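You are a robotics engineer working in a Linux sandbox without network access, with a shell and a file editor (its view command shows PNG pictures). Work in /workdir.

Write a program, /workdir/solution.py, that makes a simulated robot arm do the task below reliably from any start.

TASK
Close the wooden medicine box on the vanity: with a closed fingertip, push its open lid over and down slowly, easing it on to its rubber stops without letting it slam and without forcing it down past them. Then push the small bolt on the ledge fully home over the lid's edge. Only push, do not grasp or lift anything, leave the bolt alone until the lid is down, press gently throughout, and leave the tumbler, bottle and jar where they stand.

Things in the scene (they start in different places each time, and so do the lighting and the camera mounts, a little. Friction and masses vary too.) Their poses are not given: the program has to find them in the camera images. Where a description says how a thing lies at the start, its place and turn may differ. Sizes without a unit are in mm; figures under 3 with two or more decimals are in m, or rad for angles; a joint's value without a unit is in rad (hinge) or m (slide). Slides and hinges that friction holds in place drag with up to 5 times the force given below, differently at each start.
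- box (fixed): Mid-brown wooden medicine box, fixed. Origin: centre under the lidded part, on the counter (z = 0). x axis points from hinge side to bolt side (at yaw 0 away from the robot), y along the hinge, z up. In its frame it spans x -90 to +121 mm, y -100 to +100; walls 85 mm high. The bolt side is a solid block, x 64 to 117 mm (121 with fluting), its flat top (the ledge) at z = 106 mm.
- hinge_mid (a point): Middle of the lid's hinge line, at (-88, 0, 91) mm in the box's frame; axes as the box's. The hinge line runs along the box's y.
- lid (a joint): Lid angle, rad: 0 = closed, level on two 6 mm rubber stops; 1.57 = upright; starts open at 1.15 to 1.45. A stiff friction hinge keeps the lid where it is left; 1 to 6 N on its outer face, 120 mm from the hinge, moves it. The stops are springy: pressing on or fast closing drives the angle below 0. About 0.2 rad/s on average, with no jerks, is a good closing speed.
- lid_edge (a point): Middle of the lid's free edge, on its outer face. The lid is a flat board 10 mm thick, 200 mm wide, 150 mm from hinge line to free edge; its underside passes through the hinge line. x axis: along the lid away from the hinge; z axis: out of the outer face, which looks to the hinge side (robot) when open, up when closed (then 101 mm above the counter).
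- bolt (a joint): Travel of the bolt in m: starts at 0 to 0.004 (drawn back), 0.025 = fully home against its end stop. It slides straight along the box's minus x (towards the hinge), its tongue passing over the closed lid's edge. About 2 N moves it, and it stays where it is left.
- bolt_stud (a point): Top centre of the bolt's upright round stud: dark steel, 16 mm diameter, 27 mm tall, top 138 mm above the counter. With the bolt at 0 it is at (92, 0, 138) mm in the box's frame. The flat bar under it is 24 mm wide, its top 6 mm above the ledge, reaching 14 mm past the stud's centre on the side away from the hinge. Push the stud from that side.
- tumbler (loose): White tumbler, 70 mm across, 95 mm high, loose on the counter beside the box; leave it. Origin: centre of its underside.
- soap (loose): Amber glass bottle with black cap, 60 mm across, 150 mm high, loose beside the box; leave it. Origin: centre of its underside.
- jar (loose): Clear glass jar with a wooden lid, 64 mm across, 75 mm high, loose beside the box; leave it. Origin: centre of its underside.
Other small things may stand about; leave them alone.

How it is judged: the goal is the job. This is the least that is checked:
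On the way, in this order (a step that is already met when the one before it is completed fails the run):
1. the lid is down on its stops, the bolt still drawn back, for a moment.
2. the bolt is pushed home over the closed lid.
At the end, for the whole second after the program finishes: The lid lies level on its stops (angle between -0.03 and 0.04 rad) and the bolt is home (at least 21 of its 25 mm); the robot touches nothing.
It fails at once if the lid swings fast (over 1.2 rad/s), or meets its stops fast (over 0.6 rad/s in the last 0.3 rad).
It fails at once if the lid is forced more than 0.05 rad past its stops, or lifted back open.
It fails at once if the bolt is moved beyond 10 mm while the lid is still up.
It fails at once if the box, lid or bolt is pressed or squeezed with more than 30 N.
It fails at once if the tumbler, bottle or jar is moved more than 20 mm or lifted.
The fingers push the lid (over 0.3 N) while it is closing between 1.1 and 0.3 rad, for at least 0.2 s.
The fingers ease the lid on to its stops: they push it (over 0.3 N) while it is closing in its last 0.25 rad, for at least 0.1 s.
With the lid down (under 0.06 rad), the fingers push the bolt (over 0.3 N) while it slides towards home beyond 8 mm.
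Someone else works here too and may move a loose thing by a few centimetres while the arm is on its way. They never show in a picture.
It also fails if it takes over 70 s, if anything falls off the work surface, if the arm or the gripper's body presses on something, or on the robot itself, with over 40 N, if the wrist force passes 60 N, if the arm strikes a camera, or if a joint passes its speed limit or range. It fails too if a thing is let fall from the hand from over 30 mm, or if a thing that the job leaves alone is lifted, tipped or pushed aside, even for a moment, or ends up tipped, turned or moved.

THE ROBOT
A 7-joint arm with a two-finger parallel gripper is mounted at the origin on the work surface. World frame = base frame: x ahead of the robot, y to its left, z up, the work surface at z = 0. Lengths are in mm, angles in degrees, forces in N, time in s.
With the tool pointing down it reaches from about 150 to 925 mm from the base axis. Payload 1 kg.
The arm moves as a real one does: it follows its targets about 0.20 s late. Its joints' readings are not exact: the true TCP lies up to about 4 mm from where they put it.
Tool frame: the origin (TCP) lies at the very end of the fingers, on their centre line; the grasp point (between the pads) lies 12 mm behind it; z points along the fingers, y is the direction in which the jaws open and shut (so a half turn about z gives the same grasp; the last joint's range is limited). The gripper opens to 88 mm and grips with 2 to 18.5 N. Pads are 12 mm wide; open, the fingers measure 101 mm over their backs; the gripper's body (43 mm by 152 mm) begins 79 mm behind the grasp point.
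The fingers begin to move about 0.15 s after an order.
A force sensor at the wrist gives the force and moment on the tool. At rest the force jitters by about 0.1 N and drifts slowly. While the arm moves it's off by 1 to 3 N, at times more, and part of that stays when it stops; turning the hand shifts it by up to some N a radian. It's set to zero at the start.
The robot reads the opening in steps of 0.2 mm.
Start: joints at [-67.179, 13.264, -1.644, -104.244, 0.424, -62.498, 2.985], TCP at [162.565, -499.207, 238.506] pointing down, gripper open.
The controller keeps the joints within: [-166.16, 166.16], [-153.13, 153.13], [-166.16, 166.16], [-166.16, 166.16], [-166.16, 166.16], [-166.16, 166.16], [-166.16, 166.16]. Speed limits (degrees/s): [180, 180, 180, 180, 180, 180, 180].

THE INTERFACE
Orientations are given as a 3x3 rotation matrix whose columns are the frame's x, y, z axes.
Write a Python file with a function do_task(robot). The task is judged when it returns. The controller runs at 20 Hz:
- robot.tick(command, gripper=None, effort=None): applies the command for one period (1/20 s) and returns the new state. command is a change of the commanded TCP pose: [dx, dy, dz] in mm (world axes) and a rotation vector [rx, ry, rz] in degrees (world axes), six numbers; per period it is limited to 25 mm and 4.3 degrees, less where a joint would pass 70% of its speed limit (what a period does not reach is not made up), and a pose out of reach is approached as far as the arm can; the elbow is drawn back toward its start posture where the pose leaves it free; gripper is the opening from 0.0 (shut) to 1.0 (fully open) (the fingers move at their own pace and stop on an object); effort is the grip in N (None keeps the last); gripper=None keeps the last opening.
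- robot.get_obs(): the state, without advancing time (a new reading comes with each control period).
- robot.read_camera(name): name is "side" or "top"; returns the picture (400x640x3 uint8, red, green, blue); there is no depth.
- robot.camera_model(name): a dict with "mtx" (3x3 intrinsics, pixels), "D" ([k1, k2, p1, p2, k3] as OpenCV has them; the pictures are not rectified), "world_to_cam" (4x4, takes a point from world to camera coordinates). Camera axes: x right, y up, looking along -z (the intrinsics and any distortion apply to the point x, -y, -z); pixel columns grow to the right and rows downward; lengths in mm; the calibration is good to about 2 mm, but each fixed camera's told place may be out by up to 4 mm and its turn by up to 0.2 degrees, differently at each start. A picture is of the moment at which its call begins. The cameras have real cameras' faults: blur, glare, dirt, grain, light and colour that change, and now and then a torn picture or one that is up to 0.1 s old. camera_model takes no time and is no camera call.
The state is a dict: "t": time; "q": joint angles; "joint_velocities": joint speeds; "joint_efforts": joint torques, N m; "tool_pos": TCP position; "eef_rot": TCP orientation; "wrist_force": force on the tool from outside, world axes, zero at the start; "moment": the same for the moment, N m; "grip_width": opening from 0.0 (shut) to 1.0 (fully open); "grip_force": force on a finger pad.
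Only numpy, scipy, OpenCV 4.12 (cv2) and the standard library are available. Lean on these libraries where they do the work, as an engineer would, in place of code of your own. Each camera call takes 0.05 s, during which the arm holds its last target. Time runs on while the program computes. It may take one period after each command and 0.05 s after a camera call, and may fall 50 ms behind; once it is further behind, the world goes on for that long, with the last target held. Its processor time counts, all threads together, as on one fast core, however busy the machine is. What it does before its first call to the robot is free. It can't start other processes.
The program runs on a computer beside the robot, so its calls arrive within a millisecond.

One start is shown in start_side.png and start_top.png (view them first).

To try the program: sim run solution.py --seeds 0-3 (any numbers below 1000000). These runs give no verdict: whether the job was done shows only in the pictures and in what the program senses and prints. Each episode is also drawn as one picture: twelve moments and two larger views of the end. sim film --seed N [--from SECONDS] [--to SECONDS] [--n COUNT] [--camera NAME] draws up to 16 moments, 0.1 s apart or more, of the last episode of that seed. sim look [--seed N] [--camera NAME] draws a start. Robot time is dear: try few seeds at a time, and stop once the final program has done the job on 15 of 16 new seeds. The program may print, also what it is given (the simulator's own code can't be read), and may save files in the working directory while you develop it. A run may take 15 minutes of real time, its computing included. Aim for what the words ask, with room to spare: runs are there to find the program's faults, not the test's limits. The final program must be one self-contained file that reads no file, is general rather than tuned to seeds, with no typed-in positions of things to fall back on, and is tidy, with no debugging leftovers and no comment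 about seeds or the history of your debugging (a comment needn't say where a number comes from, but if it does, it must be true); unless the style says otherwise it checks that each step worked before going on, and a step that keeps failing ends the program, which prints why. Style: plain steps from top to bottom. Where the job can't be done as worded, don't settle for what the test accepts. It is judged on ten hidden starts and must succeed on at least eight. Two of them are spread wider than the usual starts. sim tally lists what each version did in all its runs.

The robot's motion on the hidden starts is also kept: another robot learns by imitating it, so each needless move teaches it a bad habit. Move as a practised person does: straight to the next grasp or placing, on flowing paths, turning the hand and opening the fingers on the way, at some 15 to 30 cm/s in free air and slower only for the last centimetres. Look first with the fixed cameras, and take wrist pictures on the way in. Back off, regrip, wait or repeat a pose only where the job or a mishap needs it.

View /workdir/start_side.png

View /workdir/start_top.png

```bash
cd /workdir; ls -la; sim --help; nproc; python3 -V; python3 -c "import matplotlib"
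```

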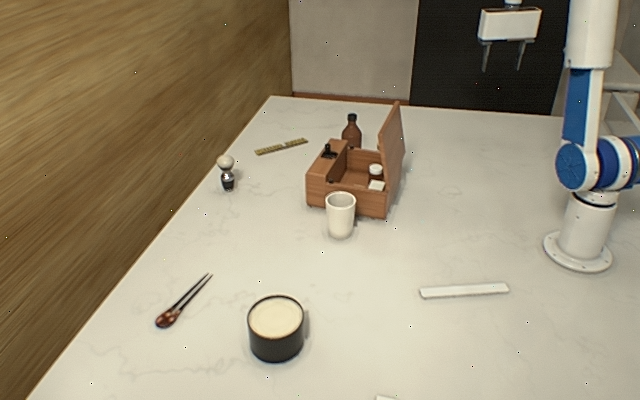

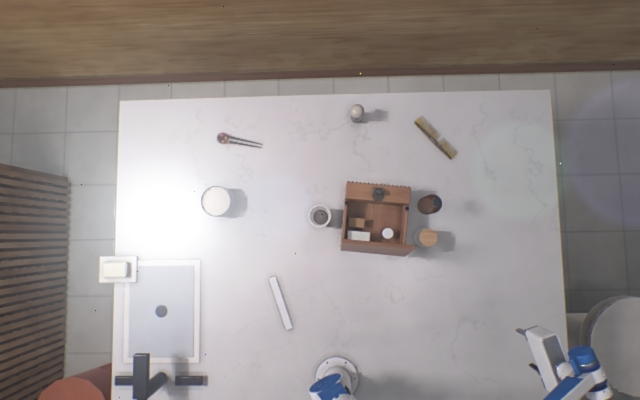

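```text
total 572
drwxr-xr-x  3 agent agent   4096 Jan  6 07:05 .
drwxr-xr-x 23 root  root    4096 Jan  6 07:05 ..
drwxr-xr-x  2 agent agent   4096 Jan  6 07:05 pics
-rw-r--r--  1 agent agent 346655 Jan  1  1970 start_side.png
-rw-r--r--  1 agent agent 221666 Jan  1  1970 start_top.png
usage: sim [-h] {run,look,film,tally} ...

positional arguments:
  {run,look,film,tally}

options:
  -h, --help            show this help message and exit
4
Python 3.13.15
Traceback (most recent call last):
  File "<string>", line 1, in <module>
    import matplotlib
ModuleNotFoundError: No module named 'matplotlib'
```

```bash
cd /workdir; ls pics; for c in run look film tally; do sim $c --help; done; sim look --seed 1; ls pics
```

```text
usage: sim run [-h] [--seeds SEEDS] [--film] program

positional arguments:
  program

options:
  -h, --help     show this help message and exit
  --seeds SEEDS
  --film
usage: sim look [-h] [--seed SEED] [--camera CAMERA]

options:
  -h, --help       show this help message and exit
  --seed SEED
  --camera CAMERA
usage: sim film [-h] [--seed SEED] [--from START] [--to STOP] [--n N]
                [--camera CAMERA]

options:
  -h, --help       show this help message and exit
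  --seed SEED
  --from START
  --to STOP
  --n N
  --camera CAMERA
usage: sim tally [-h] [program]

positional arguments:
  program

options:
  -h, --help  show this help message and exit
picture: /workdir/pics/look_1.png
look_1.png
```

```bash
cd /workdir; mkdir -p data; cat > cap.py <<'E'
import numpy as np, pickle, glob
def do_task(robot):
    n=len(glob.glob('data/*.pkl'))
    d={'obs':robot.get_obs()}
    for c in ('side','top'):
        d[c+'_m']=robot.camera_model(c)
        d[c]=[robot.read_camera(c) for _ in range(3)]
    import hashlib
    h=hashlib.md5(d['top'][0].tobytes()).hexdigest()[:6]
    pickle.dump(d,open(f'data/{h}.pkl','wb'))
    print(h, d['top_m'], d['side_m'], d['obs'])
E
time sim run cap.py --seeds 0-1
```

View /workdir/pics/look_1.png

```text
seed 0: ran (1.6 s)
  peaks (forces smoothed over 0.04 s; joint_speed as a share of its limit): {'wrist_N': 0.01, 'joint_speed': 0.0}
  printed:
    77f3a8 {'mtx': array([[390.29,   0.  , 325.39],
           [  0.  , 389.74, 200.27],
           [  0.  ,   0.  ,   1.  ]]), 'D': array([-0.05142,  0.05872, -0.00047,  0.00085, -0.01933]), 'world_to_cam': array([[-5.90891117e-03, -9.99980401e-01,  2.06922315e-03,
            -3.88417184e+00],
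           [ 9.91609741e-01, -5.59221030e-03,  1.29146618e-01,
            -6.05692469e+02],
           [-1.29132516e-01,  2.81497773e-03,  9.91623350e-01,
            -1.21932210e+03],
           [ 0.00000000e+00,  0.00000000e+00,  0.00000000e+00,
             1.00000000e+00]])} {'mtx': array([[492. ,   0. , 319.6],
           [  0. , 492. , 169. ],
           [  0. ,   0. ,   1. ]]), 'D': array([ 0.16, -0.22,  0.  ,  0.  ,  0.  ]), 'world_to_cam': array([[-9.67236993e-01, -2.53373260e-01,  1.59559024e-02,
             5.69635041e+02],
           [ 1.35319389e-01, -4.61355812e-01,  8.76834920e-01,
            -2.18505580e+02],
           [-2.14805174e-01,  8.50266314e-01,  4.80526723e-01,
            -1.08978306e+03],
           [ 0.00000000e+00,  0.00000000e+00,  0.00000000e+00,
             1.00000000e+00]])} {'t': 0.0, 'q': array([ -67.17939777,   13.26462303,   -1.64022931, -104.24610723,
              0.43501927,  -62.49146901,    2.985281  ]), 'joint_velocities': array([-0.16982994, -0.08750061, -0.14786508,  0.01107856,  0.07054307,
            0.2573251 ,  0.03920031]), 'joint_efforts': array([ -0.03010961, -13.24100421,  -0.36170735,   6.60710277,
            -0.2250844 ,   0.01964378,   0.0290388 ]), 'tool_pos': array([ 162.65111702, -499.19360732,  238.47727344]), 'eef_rot': array([[ 3.09646421e-01, -9.50851756e-01,  1.78653290e-04],
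           [-9.50851771e-01, -3.09646426e-01, -2.72247007e-07],
           [ 5.55782195e-05, -1.69788497e-04, -9.99999984e-01]]), 'wrist_force': array([0., 0., 0.]), 'moment': array([-0.00217493, -0.00140682, -0.00327143]), 'grip_force': 0.0, 'grip_width': 0.9995006808896958}
seed 1: ran (1.6 s)
  peaks (forces smoothed over 0.04 s; joint_speed as a share of its limit): {'wrist_N': 0.01, 'joint_speed': 0.0}
  printed:
    48374b {'mtx': array([[390.29,   0.  , 325.39],
           [  0.  , 389.74, 200.27],
           [  0.  ,   0.  ,   1.  ]]), 'D': array([-0.05142,  0.05872, -0.00047,  0.00085, -0.01933]), 'world_to_cam': array([[-2.00781643e-02, -9.99795957e-01, -2.21621391e-03,
             1.74761621e+01],
           [ 9.90231237e-01, -2.01919058e-02,  1.37965153e-01,
            -6.04530796e+02],
           [-1.37981752e-01,  5.75522766e-04,  9.90434604e-01,
            -1.23838960e+03],
           [ 0.00000000e+00,  0.00000000e+00,  0.00000000e+00,
             1.00000000e+00]])} {'mtx': array([[492. ,   0. , 319.6],
           [  0. , 492. , 169. ],
           [  0. ,   0. ,   1. ]]), 'D': array([ 0.16, -0.22,  0.  ,  0.  ,  0.  ]), 'world_to_cam': array([[-9.72883268e-01, -2.30412756e-01, -2.02016844e-02,
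             5.78010179e+02],
           [ 9.55787458e-02, -4.80023365e-01,  8.72033412e-01,
            -1.88575799e+02],
           [-2.10624902e-01,  8.46455865e-01,  4.89029262e-01,
            -1.11288020e+03],
           [ 0.00000000e+00,  0.00000000e+00,  0.00000000e+00,
             1.00000000e+00]])} {'t': 0.0, 'q': array([ -67.17928921,   13.26472252,   -1.64038071, -104.24621529,
              0.43504993,  -62.49118187,    2.98506642]), 'joint_velocities': array([-0.14440913, -0.02294084,  0.18379883,  0.16146686,  0.09236447,
            0.12537122,  0.08900432]), 'joint_efforts': array([ -0.02587551, -13.20949846,  -0.34656139,   6.64460684,
            -0.19701948,   0.0317442 ,   0.0285455 ]), 'tool_pos': array([ 162.65101979, -499.19398621,  238.47564712]), 'eef_rot': array([[ 3.09649091e-01, -9.50850887e-01,  1.78979278e-04],
           [-9.50850902e-01, -3.09649096e-01, -1.65674004e-06],
           [ 5.69960842e-05, -1.69669599e-04, -9.99999984e-01]]), 'wrist_force': array([0., 0., 0.]), 'moment': array([ 0.00322828, -0.00738617,  0.00218527]), 'grip_force': 0.0, 'grip_width': 0.9995006808896958}
2 run

real	0m4.116s
user	0m0.030s
sys	0m0.000s
```

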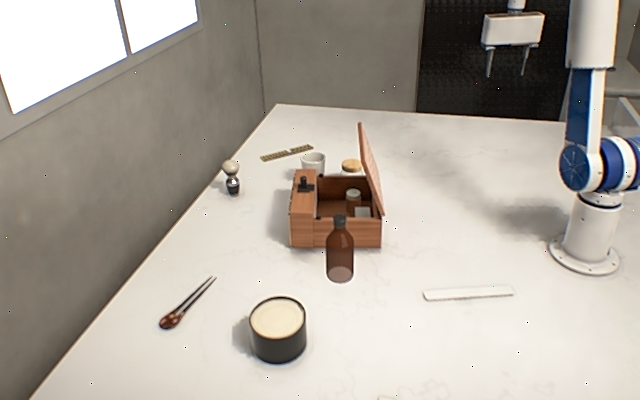

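```bash
cd /workdir; sed -i 's/print(h, .*/print(h)/' cap.py; sim run cap.py --seeds 2-23 | grep -E '^    [0-9a-f]{6}$' | tr -d ' ' > order.txt; (echo 77f3a8; echo 48374b; cat order.txt) | awk '{printf "mv data/%s.pkl data/s%02d.pkl\n",$1,NR-1}' | sh; ls data
cat > mont.py <<'E'
import pickle,cv2,numpy as np
for c,(x0,y0,x1,y1) in (('top',(240,130,460,300)),('side',(240,90,460,290))):
  for k in range(2):
    T=[]
    for i in range(12*k,12*k+12):
        d=pickle.load(open(f'data/s{i:02d}.pkl','rb'))
        im=cv2.resize(d[c][0][y0:y1,x0:x1,::-1],None,fx=2,fy=2,interpolation=cv2.INTER_CUBIC)
        cv2.putText(im,str(i),(5,20),0,.7,(0,0,255),2);T.append(im)
    cv2.imwrite(f'pics/m_{c}{k}.png',np.vstack([np.hstack(T[r*4:r*4+4]) for r in range(3)]))
E
python3 mont.py
```

View /workdir/pics/m_top0.png

View /workdir/pics/m_side0.png

View /workdir/pics/m_top1.png

View /workdir/pics/m_side1.png

```text
s00.pkl
s01.pkl
s02.pkl
s03.pkl
s04.pkl
s05.pkl
s06.pkl
s07.pkl
s08.pkl
s09.pkl
s10.pkl
s11.pkl
s12.pkl
s13.pkl
s14.pkl
s15.pkl
s16.pkl
s17.pkl
s18.pkl
s19.pkl
s20.pkl
s21.pkl
s22.pkl
s23.pkl
```

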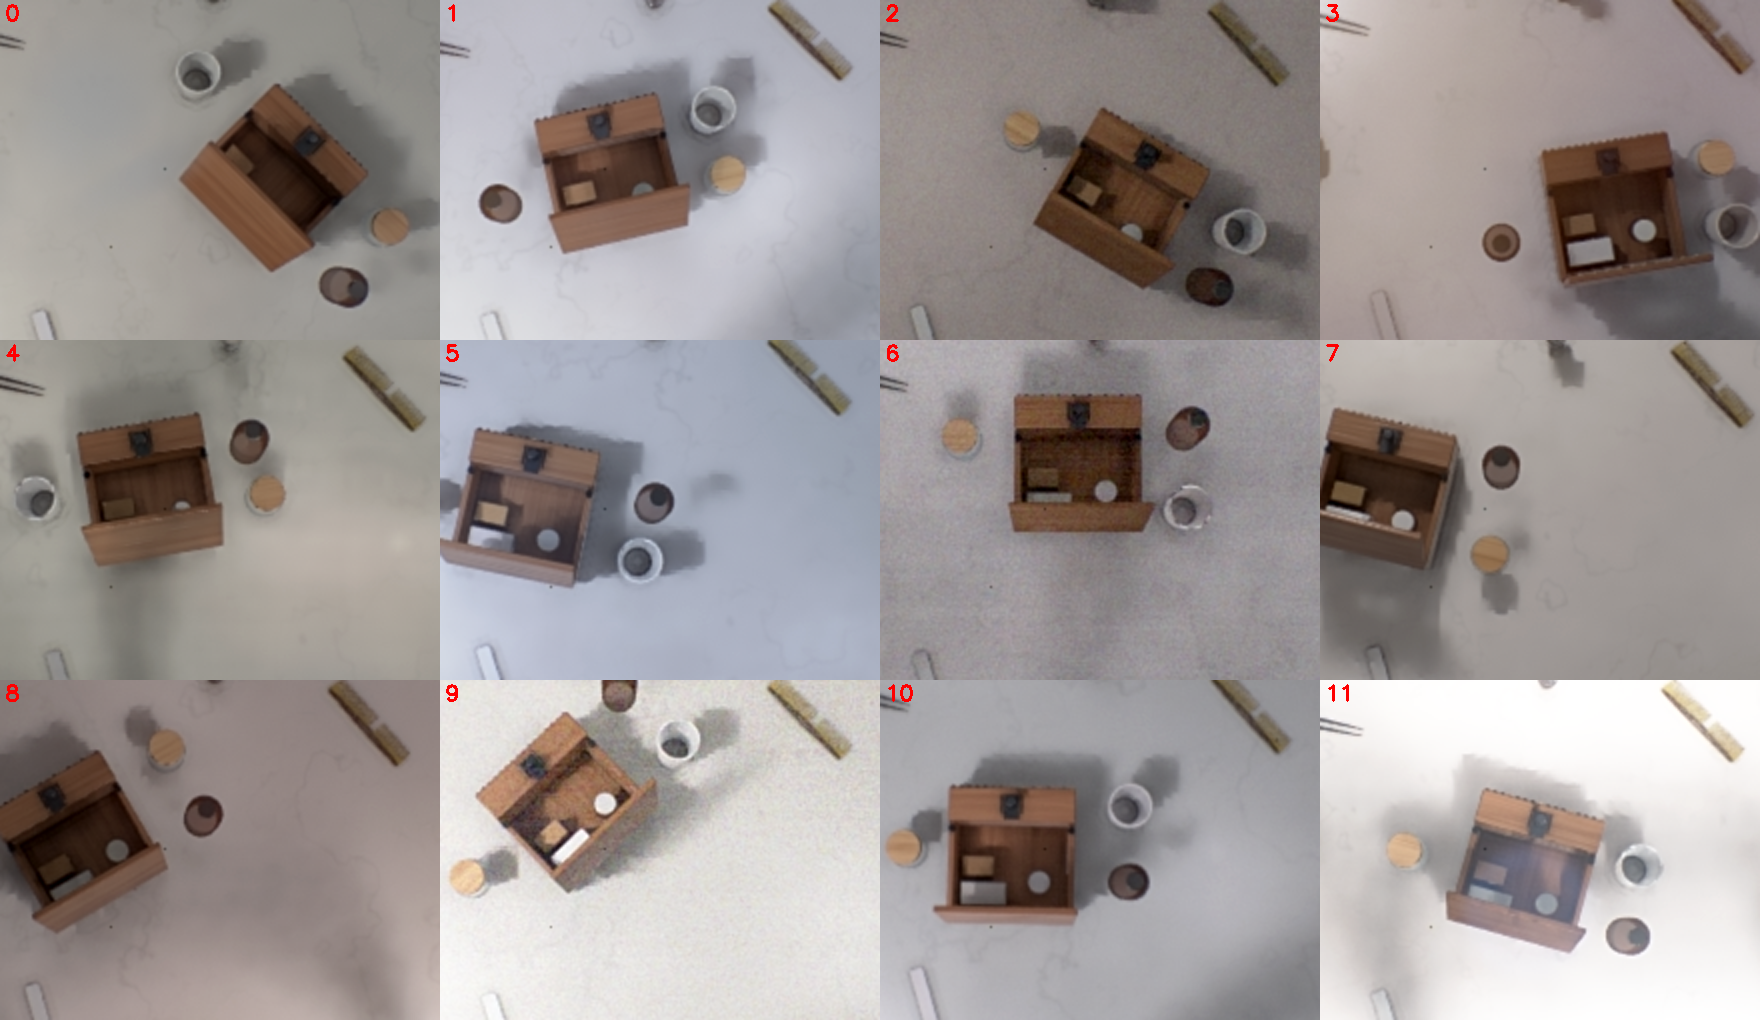

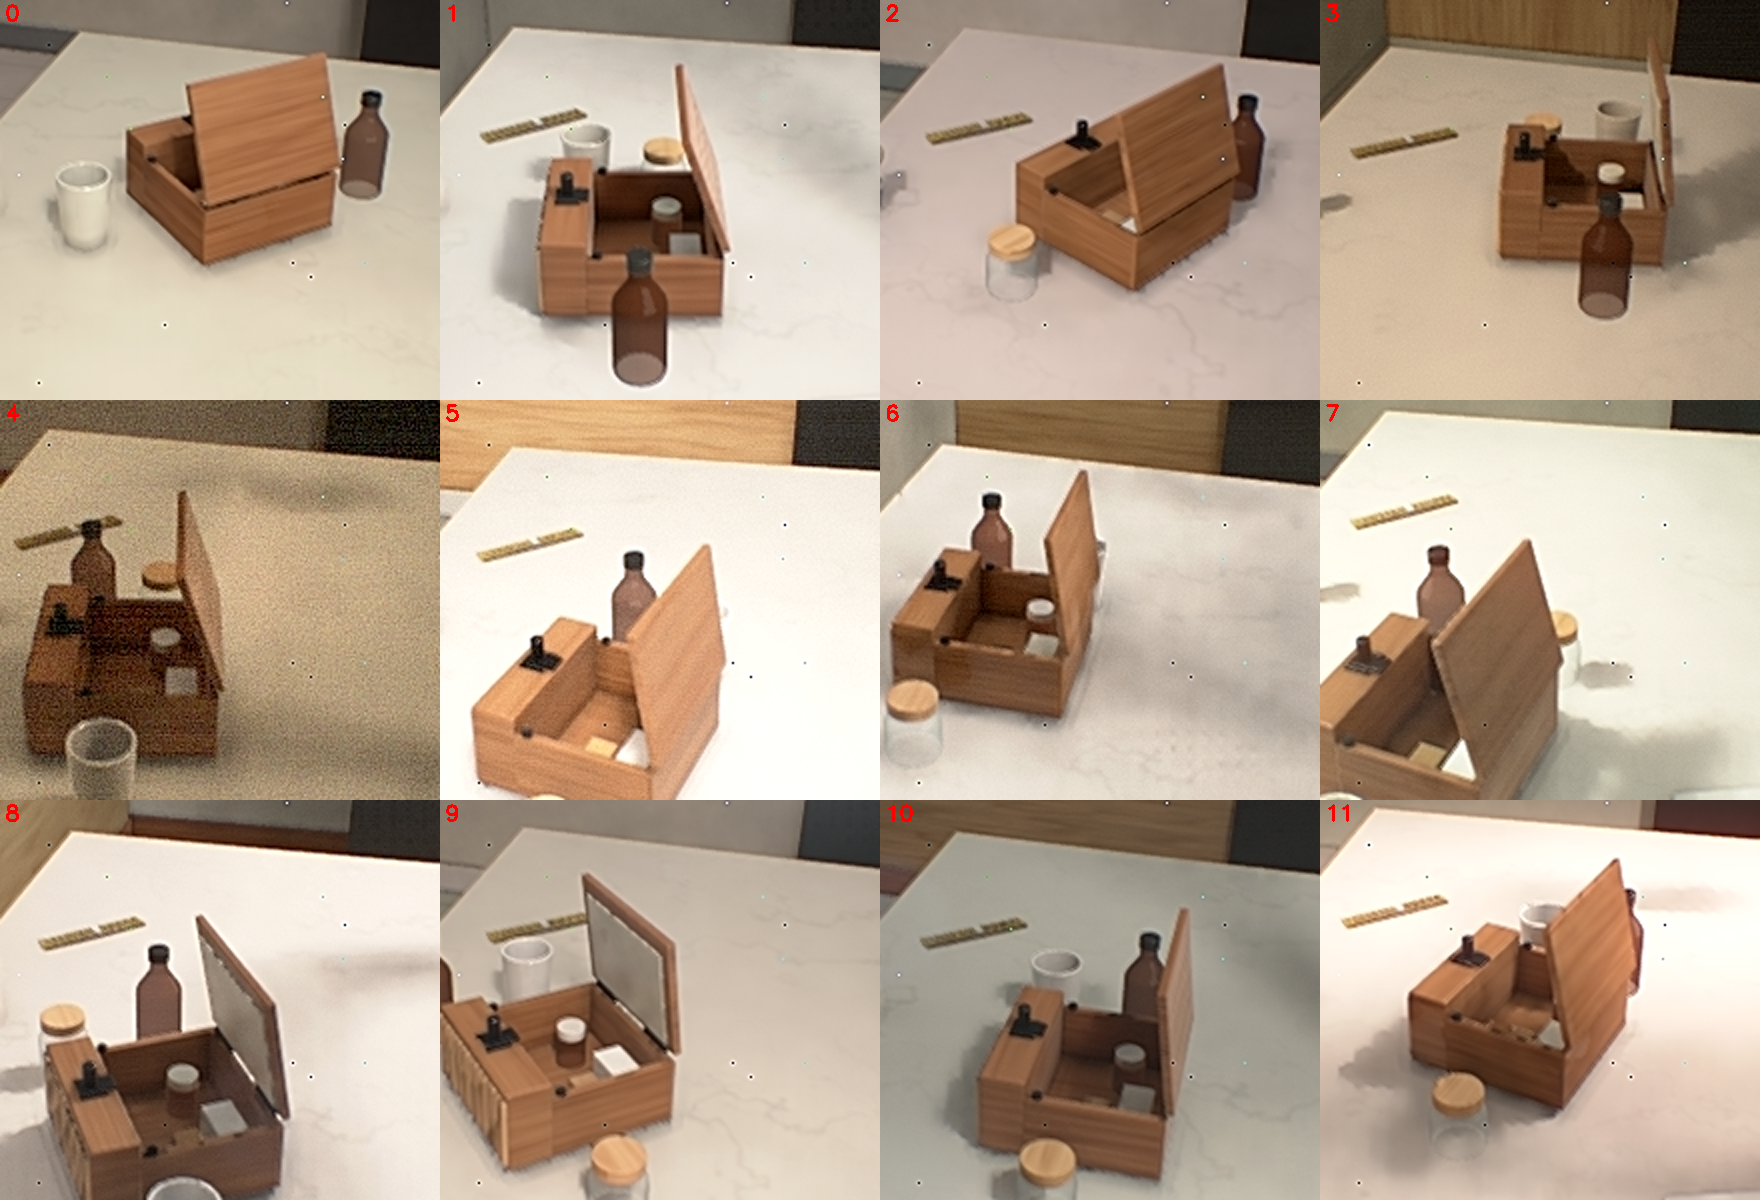

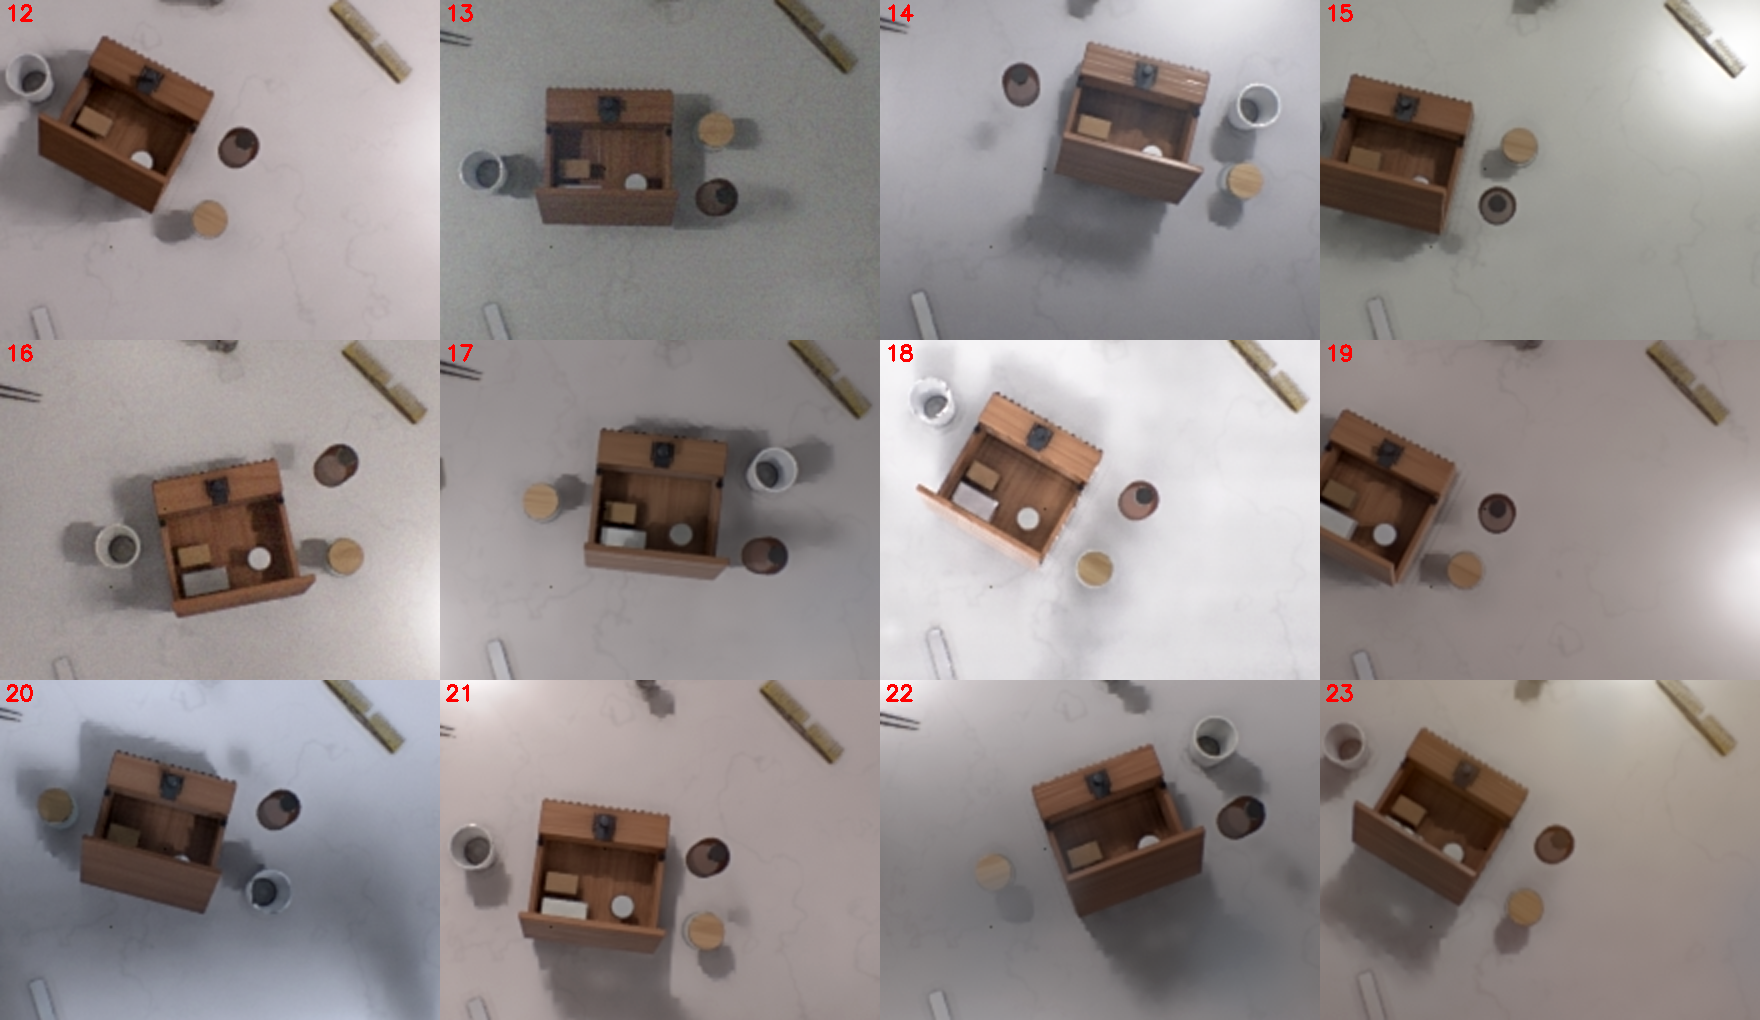

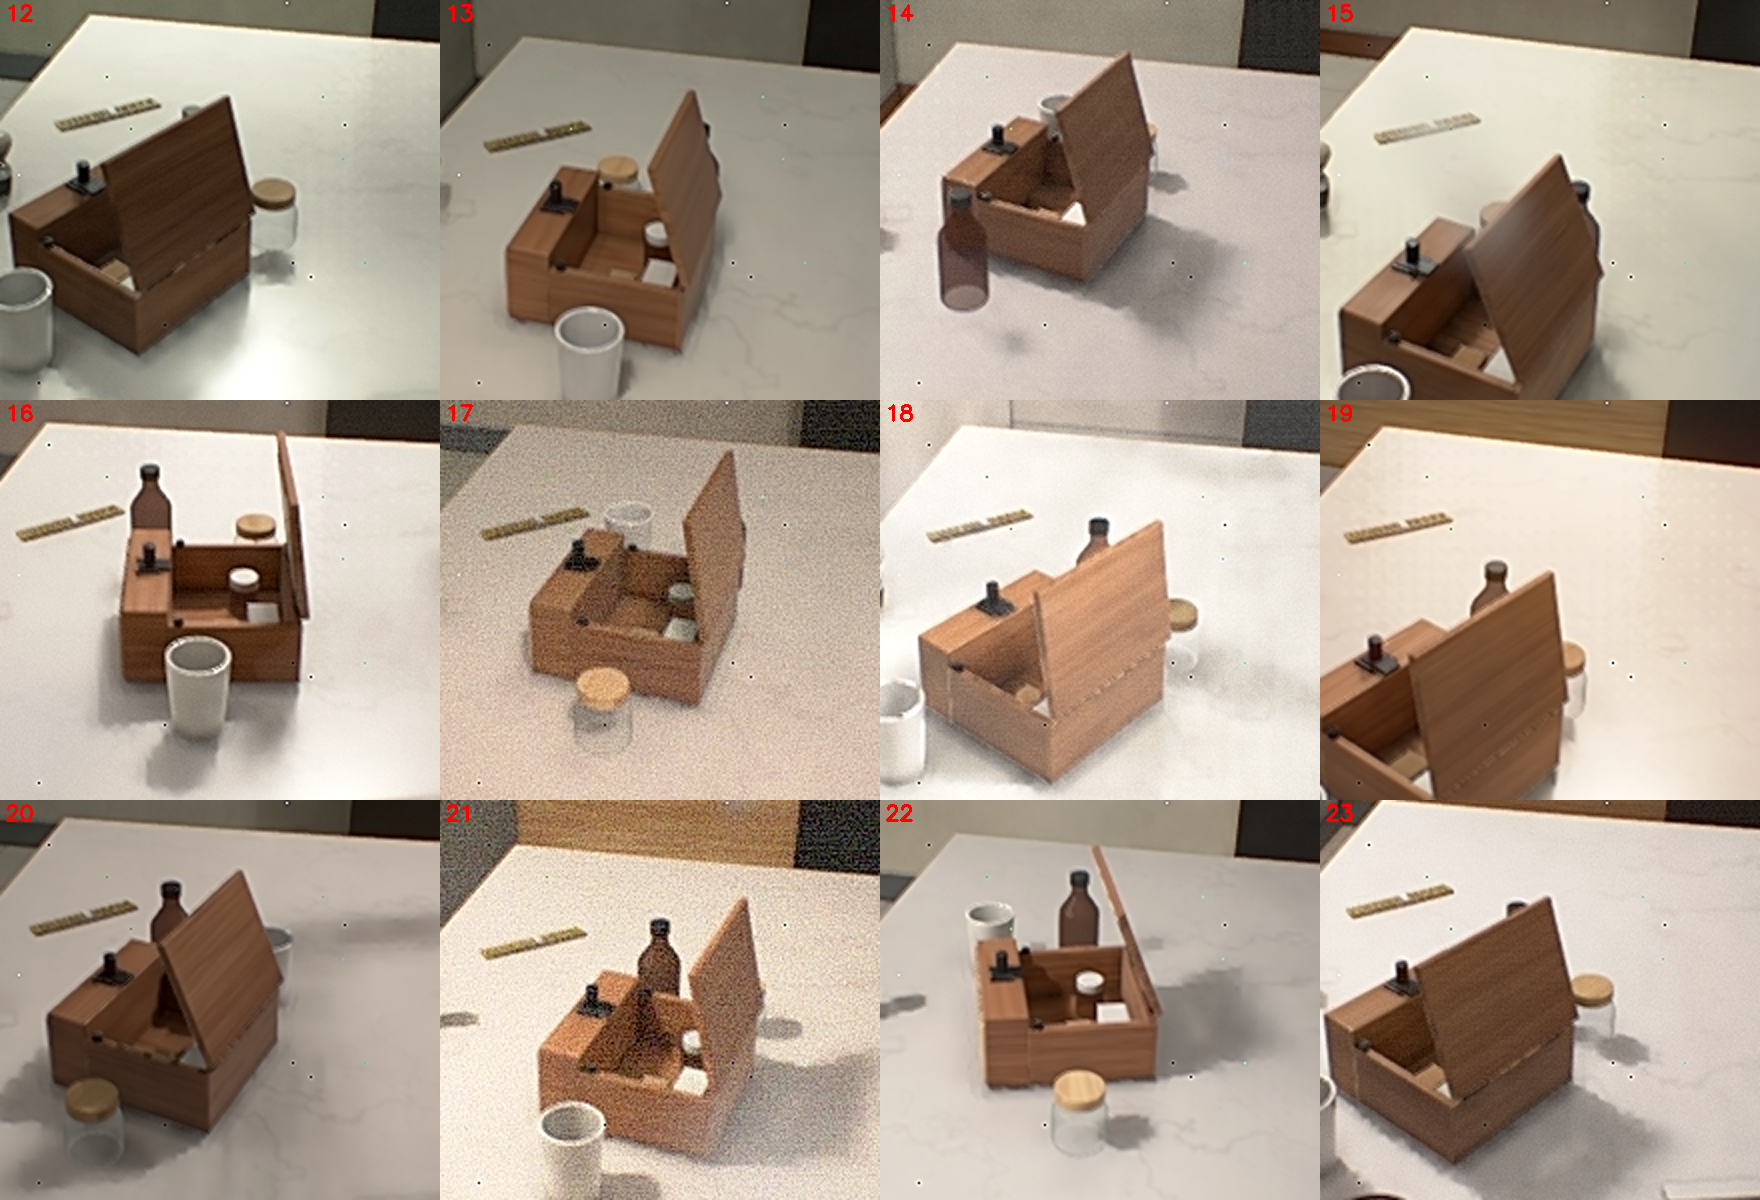

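```bash
cd /workdir; cat > z.py <<'E'
import pickle,cv2,numpy as np
d=pickle.load(open('data/s01.pkl','rb'))
def up(im,b,s): return cv2.resize(im[b[1]:b[3],b[0]:b[2],::-1],None,fx=s,fy=s,interpolation=cv2.INTER_CUBIC)
s=np.mean(d['side'],0).astype('u1');t=np.mean(d['top'],0).astype('u1')
cv2.imwrite('pics/z.png',np.hstack([up(s,(470,0,560,90),6),up(s,(275,160,335,220),9),up(t,(280,168,370,258),6)]))
R=[]
for i in (4,11,15,18,21,23):
    d=pickle.load(open(f'data/s{i:02d}.pkl','rb'));row=[]
    for c in('top','side'):
        f=cv2.GaussianBlur(np.median(d[c],0).astype('f4'),(0,0),.8)+8
        w=np.log(f[...,0]/f[...,1]); w-=np.median(w[120:300,200:450])
        row.append(np.clip(w*400+50,0,255)[50:350,170:490].astype('u1'))
    R.append(np.vstack(row))
cv2.imwrite('pics/w.png',np.hstack(R))
E
python3 z.py
```

View /workdir/pics/z.png

View /workdir/pics/w.png

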